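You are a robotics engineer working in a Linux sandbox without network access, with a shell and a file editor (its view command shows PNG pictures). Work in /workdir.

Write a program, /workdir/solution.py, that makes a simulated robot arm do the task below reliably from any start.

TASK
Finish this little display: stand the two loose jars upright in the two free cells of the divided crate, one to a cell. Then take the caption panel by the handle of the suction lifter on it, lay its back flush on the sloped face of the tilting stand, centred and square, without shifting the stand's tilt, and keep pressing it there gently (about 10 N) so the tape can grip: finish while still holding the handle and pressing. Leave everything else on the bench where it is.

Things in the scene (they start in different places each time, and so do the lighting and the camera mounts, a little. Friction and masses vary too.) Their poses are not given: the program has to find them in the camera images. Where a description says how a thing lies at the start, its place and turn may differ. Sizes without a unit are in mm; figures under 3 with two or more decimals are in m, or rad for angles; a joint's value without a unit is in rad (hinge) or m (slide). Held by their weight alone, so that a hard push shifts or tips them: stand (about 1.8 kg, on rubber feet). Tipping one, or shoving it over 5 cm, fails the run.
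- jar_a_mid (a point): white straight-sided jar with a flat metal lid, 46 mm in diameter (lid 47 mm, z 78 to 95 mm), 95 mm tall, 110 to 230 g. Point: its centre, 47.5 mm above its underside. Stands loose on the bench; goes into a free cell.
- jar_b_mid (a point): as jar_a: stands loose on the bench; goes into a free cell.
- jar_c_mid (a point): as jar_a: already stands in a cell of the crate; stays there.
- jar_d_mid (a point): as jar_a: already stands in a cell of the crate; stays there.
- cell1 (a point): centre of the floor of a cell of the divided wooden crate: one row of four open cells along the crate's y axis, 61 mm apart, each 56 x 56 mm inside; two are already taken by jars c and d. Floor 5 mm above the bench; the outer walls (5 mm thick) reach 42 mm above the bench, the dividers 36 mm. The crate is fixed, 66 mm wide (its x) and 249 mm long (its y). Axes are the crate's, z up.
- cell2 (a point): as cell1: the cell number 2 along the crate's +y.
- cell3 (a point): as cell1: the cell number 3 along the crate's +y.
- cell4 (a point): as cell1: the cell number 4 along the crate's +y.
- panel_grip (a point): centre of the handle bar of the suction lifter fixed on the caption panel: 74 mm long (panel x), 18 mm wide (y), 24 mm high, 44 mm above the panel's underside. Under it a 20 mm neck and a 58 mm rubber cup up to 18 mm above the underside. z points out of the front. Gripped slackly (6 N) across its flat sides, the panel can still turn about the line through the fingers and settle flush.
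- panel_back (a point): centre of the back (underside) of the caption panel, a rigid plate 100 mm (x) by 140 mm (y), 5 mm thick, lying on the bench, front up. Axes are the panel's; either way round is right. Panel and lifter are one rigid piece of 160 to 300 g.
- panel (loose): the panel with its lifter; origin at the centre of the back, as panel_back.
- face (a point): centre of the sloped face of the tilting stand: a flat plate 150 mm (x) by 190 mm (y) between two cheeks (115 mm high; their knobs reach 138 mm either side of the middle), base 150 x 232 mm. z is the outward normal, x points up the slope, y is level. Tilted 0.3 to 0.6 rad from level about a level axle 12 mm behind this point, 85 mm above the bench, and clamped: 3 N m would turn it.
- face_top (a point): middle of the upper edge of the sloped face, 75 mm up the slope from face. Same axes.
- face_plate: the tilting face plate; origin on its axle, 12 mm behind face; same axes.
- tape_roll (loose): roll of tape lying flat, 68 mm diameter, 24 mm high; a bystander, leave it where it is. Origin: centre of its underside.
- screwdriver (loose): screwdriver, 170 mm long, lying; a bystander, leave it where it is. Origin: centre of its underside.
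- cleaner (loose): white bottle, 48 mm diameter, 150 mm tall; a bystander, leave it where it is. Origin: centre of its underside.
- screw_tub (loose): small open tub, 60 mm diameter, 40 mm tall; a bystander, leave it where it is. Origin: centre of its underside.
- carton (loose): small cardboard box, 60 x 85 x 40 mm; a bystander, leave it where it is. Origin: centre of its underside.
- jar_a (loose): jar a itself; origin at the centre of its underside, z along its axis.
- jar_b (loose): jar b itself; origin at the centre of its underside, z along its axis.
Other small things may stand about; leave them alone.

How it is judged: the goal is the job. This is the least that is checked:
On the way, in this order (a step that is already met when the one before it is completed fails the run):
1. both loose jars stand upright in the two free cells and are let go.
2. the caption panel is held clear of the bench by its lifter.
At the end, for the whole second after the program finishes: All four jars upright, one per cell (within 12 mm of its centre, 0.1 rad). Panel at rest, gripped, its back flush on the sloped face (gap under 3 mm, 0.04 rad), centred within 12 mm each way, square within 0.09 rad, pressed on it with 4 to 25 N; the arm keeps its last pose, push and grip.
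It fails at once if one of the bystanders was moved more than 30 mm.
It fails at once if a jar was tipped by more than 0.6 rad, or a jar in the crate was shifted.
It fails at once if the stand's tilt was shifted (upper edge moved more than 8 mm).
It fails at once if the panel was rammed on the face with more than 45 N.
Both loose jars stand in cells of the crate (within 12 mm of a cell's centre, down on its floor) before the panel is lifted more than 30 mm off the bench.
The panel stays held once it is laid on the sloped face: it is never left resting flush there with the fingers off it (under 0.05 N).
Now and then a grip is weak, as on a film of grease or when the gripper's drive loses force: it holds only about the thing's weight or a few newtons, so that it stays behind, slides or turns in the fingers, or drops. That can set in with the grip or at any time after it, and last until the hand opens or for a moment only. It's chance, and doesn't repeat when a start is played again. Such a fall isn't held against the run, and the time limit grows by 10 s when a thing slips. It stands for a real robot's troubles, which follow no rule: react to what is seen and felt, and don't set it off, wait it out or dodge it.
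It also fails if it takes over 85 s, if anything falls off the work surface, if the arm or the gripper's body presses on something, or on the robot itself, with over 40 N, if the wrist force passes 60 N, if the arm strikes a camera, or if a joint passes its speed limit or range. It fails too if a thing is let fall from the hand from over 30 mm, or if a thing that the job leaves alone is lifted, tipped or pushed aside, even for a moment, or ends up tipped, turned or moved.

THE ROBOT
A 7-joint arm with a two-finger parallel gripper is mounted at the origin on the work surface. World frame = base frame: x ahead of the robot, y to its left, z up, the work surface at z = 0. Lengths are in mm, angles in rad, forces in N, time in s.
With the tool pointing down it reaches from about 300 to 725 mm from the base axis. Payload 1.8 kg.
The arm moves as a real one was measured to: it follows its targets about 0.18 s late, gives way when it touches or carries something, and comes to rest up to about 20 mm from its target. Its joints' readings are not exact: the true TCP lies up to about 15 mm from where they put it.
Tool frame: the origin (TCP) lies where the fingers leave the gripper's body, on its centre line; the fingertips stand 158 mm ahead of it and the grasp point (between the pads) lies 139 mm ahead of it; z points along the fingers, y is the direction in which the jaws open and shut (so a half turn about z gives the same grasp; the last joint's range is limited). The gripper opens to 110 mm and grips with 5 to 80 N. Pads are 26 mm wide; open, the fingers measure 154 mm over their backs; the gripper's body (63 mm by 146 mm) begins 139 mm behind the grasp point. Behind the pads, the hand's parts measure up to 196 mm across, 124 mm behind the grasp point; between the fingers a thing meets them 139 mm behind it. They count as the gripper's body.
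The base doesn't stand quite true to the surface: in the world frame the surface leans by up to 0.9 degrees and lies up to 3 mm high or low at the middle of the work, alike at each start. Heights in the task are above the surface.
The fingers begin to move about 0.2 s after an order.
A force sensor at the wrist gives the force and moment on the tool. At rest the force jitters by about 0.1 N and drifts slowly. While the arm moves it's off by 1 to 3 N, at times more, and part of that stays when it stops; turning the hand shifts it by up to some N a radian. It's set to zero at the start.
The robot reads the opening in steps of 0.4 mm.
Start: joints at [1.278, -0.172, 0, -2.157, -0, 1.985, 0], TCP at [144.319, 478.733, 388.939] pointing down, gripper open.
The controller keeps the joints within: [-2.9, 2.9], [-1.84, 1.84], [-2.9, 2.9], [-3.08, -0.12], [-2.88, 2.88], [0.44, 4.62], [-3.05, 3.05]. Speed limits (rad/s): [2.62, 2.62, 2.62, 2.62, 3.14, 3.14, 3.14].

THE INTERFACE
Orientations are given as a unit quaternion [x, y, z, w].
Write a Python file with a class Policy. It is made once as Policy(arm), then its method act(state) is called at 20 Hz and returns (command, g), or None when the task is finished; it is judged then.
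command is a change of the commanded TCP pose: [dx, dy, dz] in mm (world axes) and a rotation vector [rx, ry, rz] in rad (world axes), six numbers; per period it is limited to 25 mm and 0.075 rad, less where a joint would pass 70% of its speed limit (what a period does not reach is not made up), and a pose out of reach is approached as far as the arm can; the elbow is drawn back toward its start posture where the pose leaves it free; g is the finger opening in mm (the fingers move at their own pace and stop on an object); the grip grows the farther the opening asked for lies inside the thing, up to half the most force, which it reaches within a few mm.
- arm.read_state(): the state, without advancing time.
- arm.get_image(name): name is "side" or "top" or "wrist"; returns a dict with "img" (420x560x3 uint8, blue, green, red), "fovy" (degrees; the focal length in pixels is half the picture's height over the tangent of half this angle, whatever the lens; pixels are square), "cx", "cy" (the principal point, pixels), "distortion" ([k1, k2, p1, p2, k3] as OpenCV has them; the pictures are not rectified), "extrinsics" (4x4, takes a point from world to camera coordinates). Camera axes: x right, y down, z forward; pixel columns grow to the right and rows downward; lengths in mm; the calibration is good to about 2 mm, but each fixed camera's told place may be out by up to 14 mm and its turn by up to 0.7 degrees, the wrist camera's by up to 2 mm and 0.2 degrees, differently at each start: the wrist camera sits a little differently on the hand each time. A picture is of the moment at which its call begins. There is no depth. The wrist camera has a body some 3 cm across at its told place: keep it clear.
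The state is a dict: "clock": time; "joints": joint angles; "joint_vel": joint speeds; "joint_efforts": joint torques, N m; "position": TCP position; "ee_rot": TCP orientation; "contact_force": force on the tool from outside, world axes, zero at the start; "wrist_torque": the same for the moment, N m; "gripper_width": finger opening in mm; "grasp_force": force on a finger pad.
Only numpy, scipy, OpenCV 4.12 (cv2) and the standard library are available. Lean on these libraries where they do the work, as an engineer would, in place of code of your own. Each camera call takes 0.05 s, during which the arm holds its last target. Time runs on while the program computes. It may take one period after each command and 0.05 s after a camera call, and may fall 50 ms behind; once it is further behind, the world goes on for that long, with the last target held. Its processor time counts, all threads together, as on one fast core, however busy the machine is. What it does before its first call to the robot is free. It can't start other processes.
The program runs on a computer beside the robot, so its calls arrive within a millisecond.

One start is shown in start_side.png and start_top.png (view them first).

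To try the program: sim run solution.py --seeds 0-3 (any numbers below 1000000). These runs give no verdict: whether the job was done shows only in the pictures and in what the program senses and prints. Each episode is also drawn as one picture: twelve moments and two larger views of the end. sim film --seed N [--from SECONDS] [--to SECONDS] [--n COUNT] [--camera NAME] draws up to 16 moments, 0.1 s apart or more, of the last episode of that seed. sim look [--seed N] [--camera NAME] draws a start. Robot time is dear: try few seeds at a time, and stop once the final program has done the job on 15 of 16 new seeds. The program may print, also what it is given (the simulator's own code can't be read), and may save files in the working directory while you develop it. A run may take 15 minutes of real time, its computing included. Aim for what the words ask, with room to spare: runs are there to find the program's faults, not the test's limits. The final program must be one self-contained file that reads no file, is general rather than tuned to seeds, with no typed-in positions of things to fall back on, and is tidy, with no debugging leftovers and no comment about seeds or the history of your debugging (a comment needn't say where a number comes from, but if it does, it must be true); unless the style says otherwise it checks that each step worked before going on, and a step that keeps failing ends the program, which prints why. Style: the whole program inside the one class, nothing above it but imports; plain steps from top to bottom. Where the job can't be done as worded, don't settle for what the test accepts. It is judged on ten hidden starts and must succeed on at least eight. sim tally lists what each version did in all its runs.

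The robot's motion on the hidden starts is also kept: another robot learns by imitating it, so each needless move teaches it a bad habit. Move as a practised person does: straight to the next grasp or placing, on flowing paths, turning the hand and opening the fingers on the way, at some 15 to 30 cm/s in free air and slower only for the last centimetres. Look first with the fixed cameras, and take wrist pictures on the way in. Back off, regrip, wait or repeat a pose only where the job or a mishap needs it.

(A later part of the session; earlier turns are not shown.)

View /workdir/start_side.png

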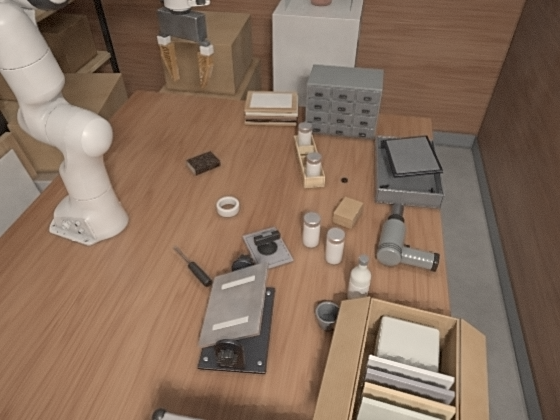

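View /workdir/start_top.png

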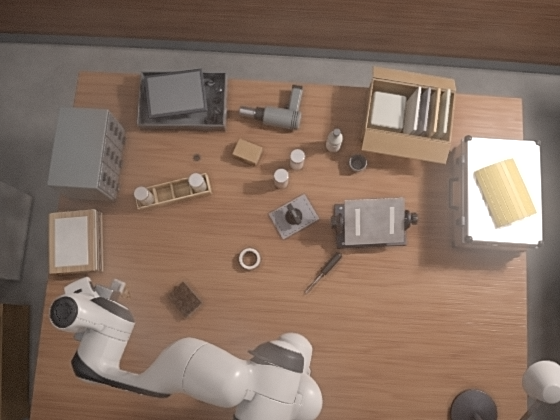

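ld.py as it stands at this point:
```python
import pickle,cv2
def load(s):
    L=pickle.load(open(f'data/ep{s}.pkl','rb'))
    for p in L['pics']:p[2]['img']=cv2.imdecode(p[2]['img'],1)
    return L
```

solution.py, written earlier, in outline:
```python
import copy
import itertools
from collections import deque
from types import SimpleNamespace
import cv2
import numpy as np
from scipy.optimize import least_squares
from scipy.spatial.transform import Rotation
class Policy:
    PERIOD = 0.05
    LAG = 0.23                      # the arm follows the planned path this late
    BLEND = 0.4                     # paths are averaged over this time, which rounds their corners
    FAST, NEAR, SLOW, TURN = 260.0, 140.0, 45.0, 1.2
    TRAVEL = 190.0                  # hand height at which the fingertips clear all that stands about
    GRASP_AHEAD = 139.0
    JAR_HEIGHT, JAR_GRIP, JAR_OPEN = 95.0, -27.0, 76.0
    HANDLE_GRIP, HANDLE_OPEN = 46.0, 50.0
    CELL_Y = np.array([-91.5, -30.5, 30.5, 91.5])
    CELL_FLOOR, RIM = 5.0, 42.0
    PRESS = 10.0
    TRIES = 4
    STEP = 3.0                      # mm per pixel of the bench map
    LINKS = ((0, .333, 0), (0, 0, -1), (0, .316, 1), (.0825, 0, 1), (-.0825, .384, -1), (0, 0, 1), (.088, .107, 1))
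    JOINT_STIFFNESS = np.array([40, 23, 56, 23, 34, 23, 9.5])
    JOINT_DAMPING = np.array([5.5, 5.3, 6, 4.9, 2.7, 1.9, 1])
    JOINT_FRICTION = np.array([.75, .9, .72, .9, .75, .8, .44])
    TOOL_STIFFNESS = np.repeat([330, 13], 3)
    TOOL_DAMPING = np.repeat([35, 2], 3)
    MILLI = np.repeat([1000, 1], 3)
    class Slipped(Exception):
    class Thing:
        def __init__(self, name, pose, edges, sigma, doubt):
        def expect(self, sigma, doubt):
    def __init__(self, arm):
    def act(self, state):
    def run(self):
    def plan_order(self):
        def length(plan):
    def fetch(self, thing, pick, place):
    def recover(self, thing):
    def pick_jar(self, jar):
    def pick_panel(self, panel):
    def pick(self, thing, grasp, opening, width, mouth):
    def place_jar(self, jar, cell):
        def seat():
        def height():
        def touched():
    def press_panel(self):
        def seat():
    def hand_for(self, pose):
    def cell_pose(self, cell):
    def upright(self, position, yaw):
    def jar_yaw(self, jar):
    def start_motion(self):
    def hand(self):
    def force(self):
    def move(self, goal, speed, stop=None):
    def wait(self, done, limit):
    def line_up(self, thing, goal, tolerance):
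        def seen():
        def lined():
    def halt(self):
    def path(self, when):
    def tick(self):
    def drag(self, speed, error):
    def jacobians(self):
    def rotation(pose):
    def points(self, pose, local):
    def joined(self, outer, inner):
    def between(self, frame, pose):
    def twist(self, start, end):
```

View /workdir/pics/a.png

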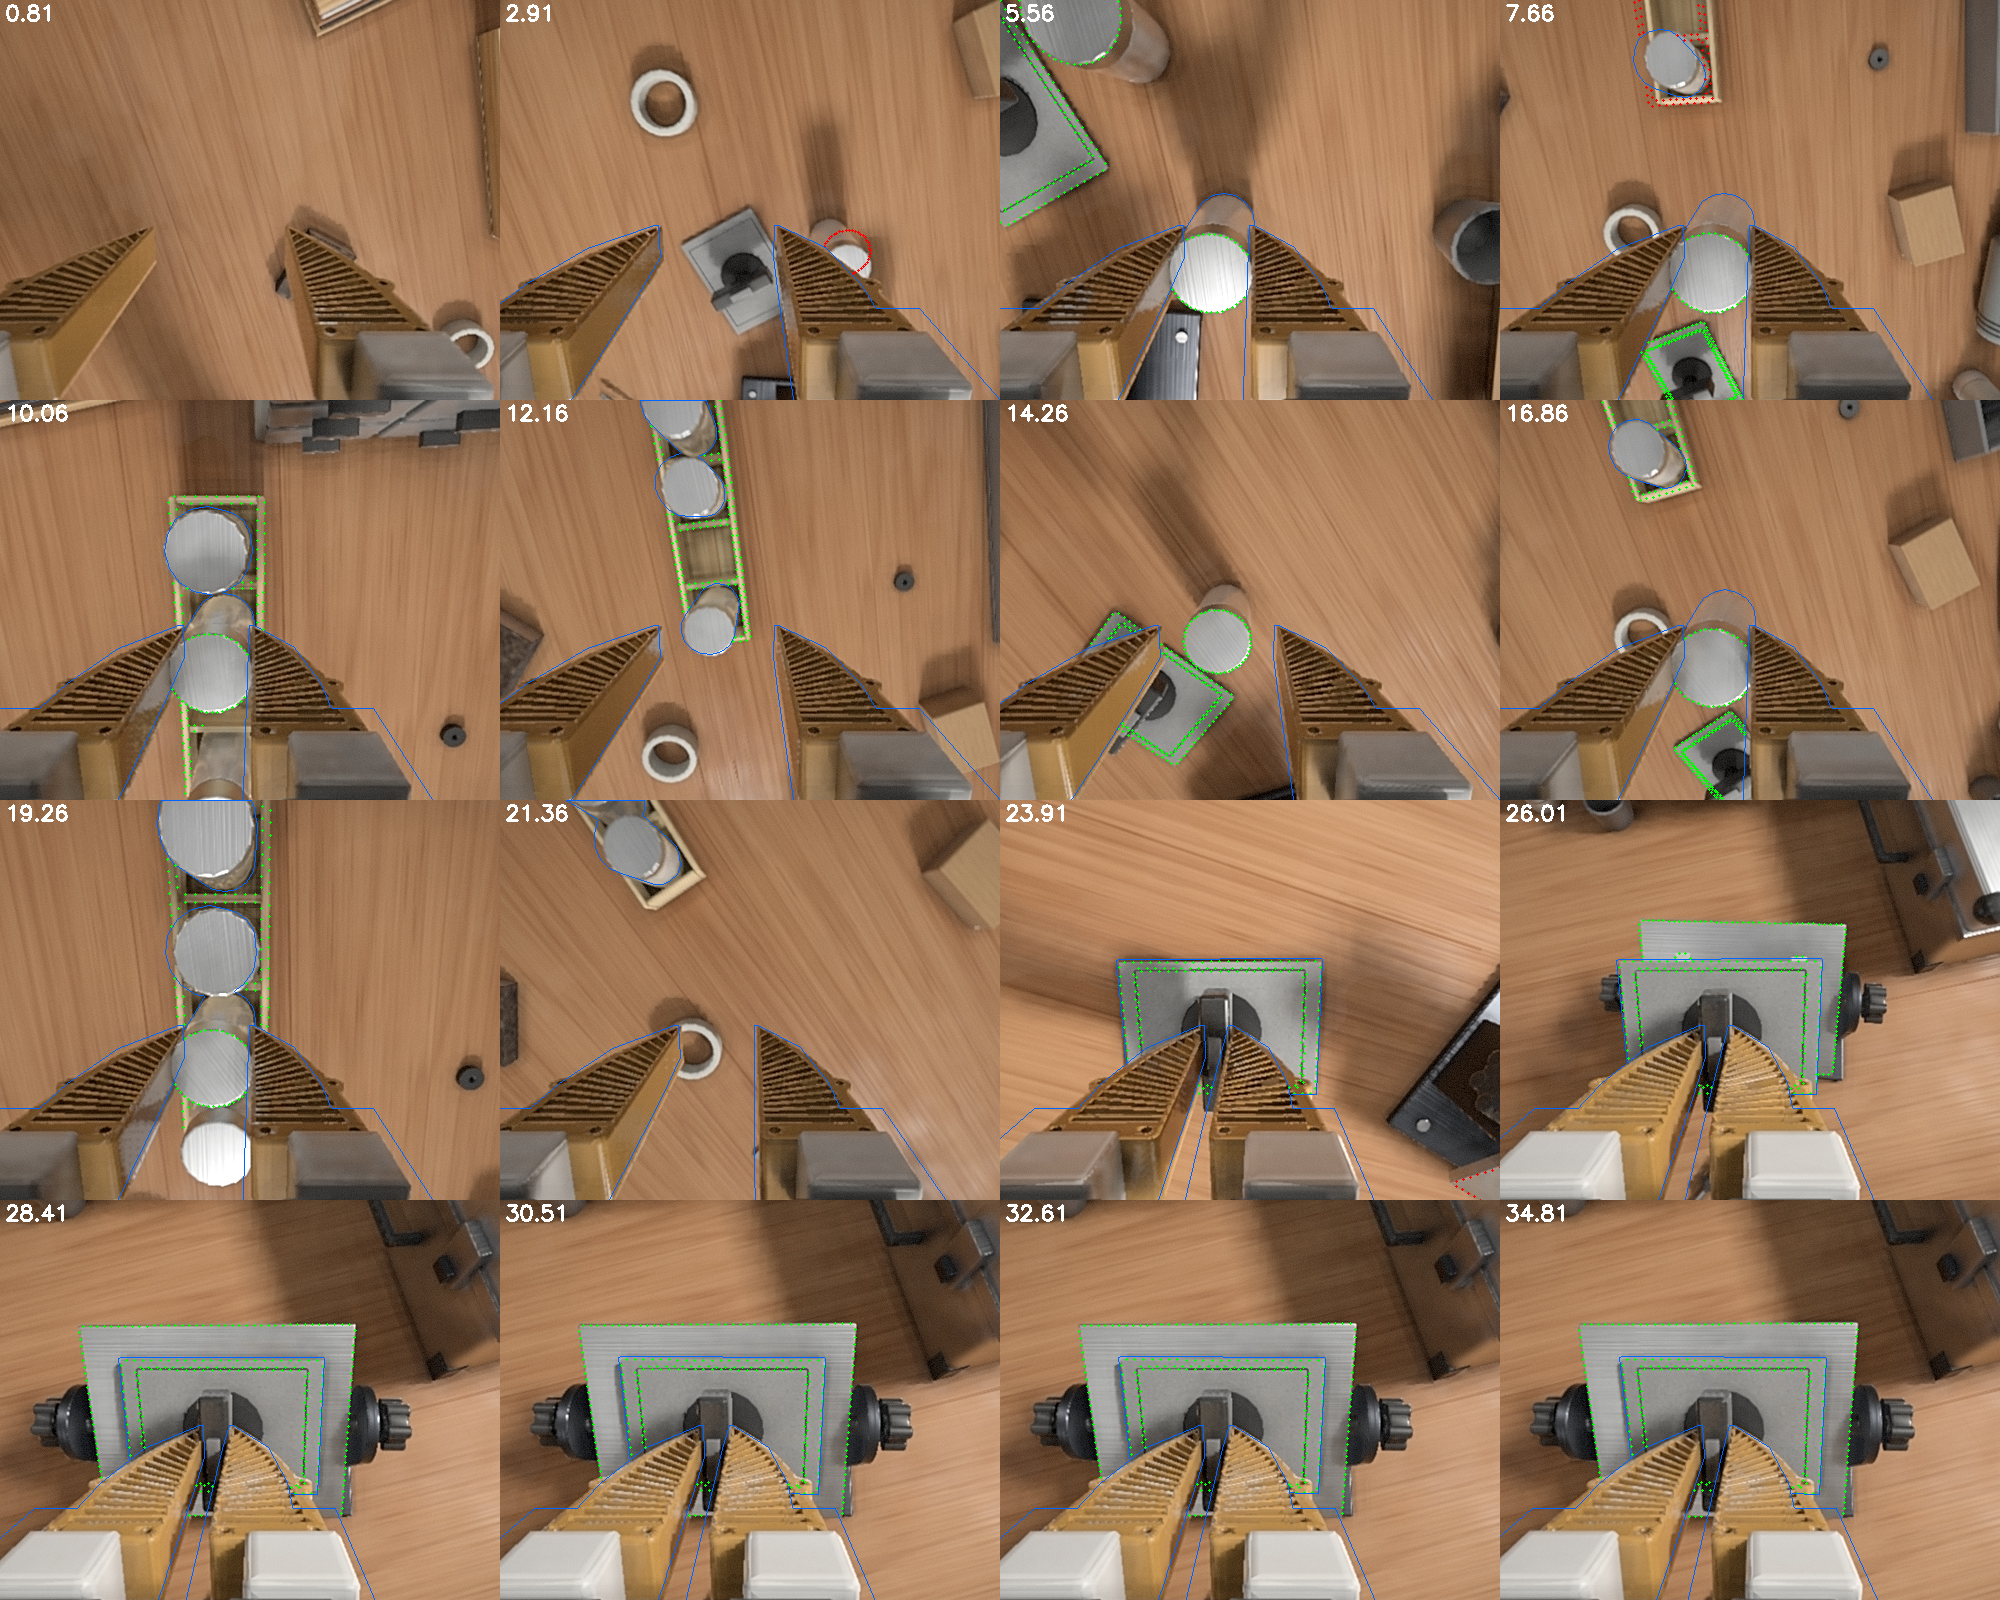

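```bash
cd /workdir; cat > arc.py <<'E'
import sys,numpy as np,cv2
from ld import load
from solution import Policy
np.set_printoptions(precision=1,suppress=True,linewidth=220)
class Arm:
    def get_image(s,n):return s.c
A=Arm();P=Policy(A);ims=[]
for ep in sys.argv[1:]:
  L=load(ep)
  for k,n in enumerate([n for n in L['notes'] if n['held'] and n['name']=='jar']):
    A.c=L['pics'][n['i']][2];pic=P.picture('w');pic.view=n['view']
    a=np.linspace(-1.0,.9,25);d=np.arange(-7,7.1,.25)
    pts=P.points(n['pose'],np.c_[23*np.cos(a),23*np.sin(a),0*a-95])[None]+d[:,None,None]*[1,0,0]
    uv=P.project(pic,pts);pr=P.sample(pic.pale,uv);g=pr[:-4]-pr[4:];dd=d[2:-2]
    sg=(g/(abs(g)+6)).mean(1);un=abs(g/(abs(g)+6)).mean(1)
    print(ep,'%.2f'%L['pics'][n['i']][0],'signed %.1f %.2f  unsigned %.1f %.2f %.2f'%(dd[sg.argmax()],sg.max(),dd[un.argmax()],un.max(),np.median(un)),n['pose'][:3],'%.3f'%n['pose'][4])
    if k%3==0:
      im=cv2.resize(A.c['img'][175:245,205:295],None,fx=5,fy=5,interpolation=cv2.INTER_CUBIC)
      for u in uv[28]:cv2.circle(im,tuple(np.rint((u-[205,175]+.5)*5).astype(int)),1,(0,255,0),-1)
      ims.append(im)
while len(ims)%4:ims.append(ims[0]*0)
cv2.imwrite('pics/b.png',np.vstack([np.hstack(ims[r*4:r*4+4]) for r in range(min(5,len(ims)//4))]))
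E
python3 arc.py 2
```

View /workdir/pics/b.png

```text
2 5.26 signed -0.2 0.75  unsigned -0.2 0.75 0.28 [-0.7 -1.3 29.6] 0.003
2 5.56 signed -0.2 0.77  unsigned -0.2 0.77 0.27 [-0.6 -1.3 29.9] 0.002
2 5.86 signed -1.2 0.28  unsigned -0.2 0.36 0.17 [-0.7 -1.3 29.7] 0.003
2 6.16 signed 1.8 0.27  unsigned -0.2 0.31 0.21 [-0.6 -1.3 29.9] 0.003
2 6.46 signed -2.2 0.41  unsigned -2.2 0.41 0.30 [-0.5 -1.4 30.2] 0.003
2 6.76 signed 6.5 0.25  unsigned -0.8 0.60 0.38 [-0.3 -1.3 30.4] 0.003
2 7.06 signed -0.8 0.62  unsigned -0.8 0.62 0.19 [-0.2 -1.4 30.4] 0.003
2 7.36 signed -0.8 0.56  unsigned -0.8 0.56 0.17 [-0.2 -1.4 30.4] 0.004
2 7.66 signed -0.5 0.57  unsigned -0.5 0.57 0.18 [-0.2 -1.5 30.4] 0.004
2 7.96 signed -0.2 0.66  unsigned -0.2 0.66 0.34 [-0.3 -1.5 30.4] 0.004
2 8.26 signed 4.5 0.35  unsigned -1.0 0.43 0.36 [-0.3 -1.5 30.4] 0.004
2 8.56 signed -0.8 0.49  unsigned -0.5 0.67 0.48 [-0.3 -1.5 30.3] 0.004
2 8.86 signed 0.0 0.26  unsigned -0.2 0.60 0.27 [-0.4 -1.6 30.2] 0.004
2 9.16 signed -0.2 0.59  unsigned -0.2 0.60 0.28 [-0.5 -1.6 30.1] 0.004
2 9.46 signed -0.5 0.71  unsigned -0.5 0.71 0.36 [-0.5 -1.6 29.9] 0.004
2 9.76 signed -0.2 0.76  unsigned -0.2 0.76 0.29 [-0.6 -1.6 30.1] 0.003
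2 10.06 signed -0.2 0.81  unsigned -0.2 0.81 0.49 [-0.5 -1.6 30.2] 0.003
2 10.36 signed -0.8 0.55  unsigned -1.0 0.78 0.41 [-0.5 -1.6 30.2] 0.003
2 15.06 signed -1.0 0.62  unsigned -1.2 0.66 0.29 [ 0.8 -1.9 26.2] -0.003
2 15.36 signed -1.2 0.71  unsigned -1.2 0.71 0.31 [ 0.8 -2.  26.1] -0.003
2 15.66 signed -0.5 0.41  unsigned -0.5 0.42 0.22 [ 0.6 -2.  26. ] -0.003
2 15.96 signed -0.2 0.39  unsigned -0.2 0.39 0.22 [ 0.7 -2.1 25.9] -0.003
2 16.26 signed -0.5 0.44  unsigned -0.5 0.45 0.23 [ 0.7 -2.  26. ] -0.005
2 16.56 signed -0.5 0.51  unsigned -0.5 0.51 0.22 [ 0.7 -2.  26.4] -0.006
2 16.86 signed -1.0 0.53  unsigned -1.0 0.53 0.21 [ 0.7 -2.  26.4] -0.007
2 17.16 signed -1.2 0.62  unsigned -1.2 0.62 0.32 [ 0.7 -2.  26.3] -0.007
2 17.46 signed 6.5 0.25  unsigned -1.5 0.73 0.28 [ 0.7 -2.  26.5] -0.007
2 17.76 signed -1.2 0.31  unsigned -1.2 0.59 0.23 [ 0.7 -2.  26.6] -0.007
2 18.06 signed -1.2 0.48  unsigned -0.8 0.58 0.24 [ 0.7 -2.1 26.8] -0.007
2 18.36 signed -1.2 0.59  unsigned -1.2 0.62 0.36 [ 0.7 -2.1 26.5] -0.007
2 18.66 signed -1.2 0.71  unsigned -1.2 0.71 0.35 [ 0.6 -2.  26.1] -0.008
2 18.96 signed -1.2 0.75  unsigned -1.2 0.75 0.43 [ 0.5 -2.  26.1] -0.008
2 19.26 signed -0.8 0.51  unsigned -1.0 0.77 0.44 [ 0.3 -2.  26. ] -0.009
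```

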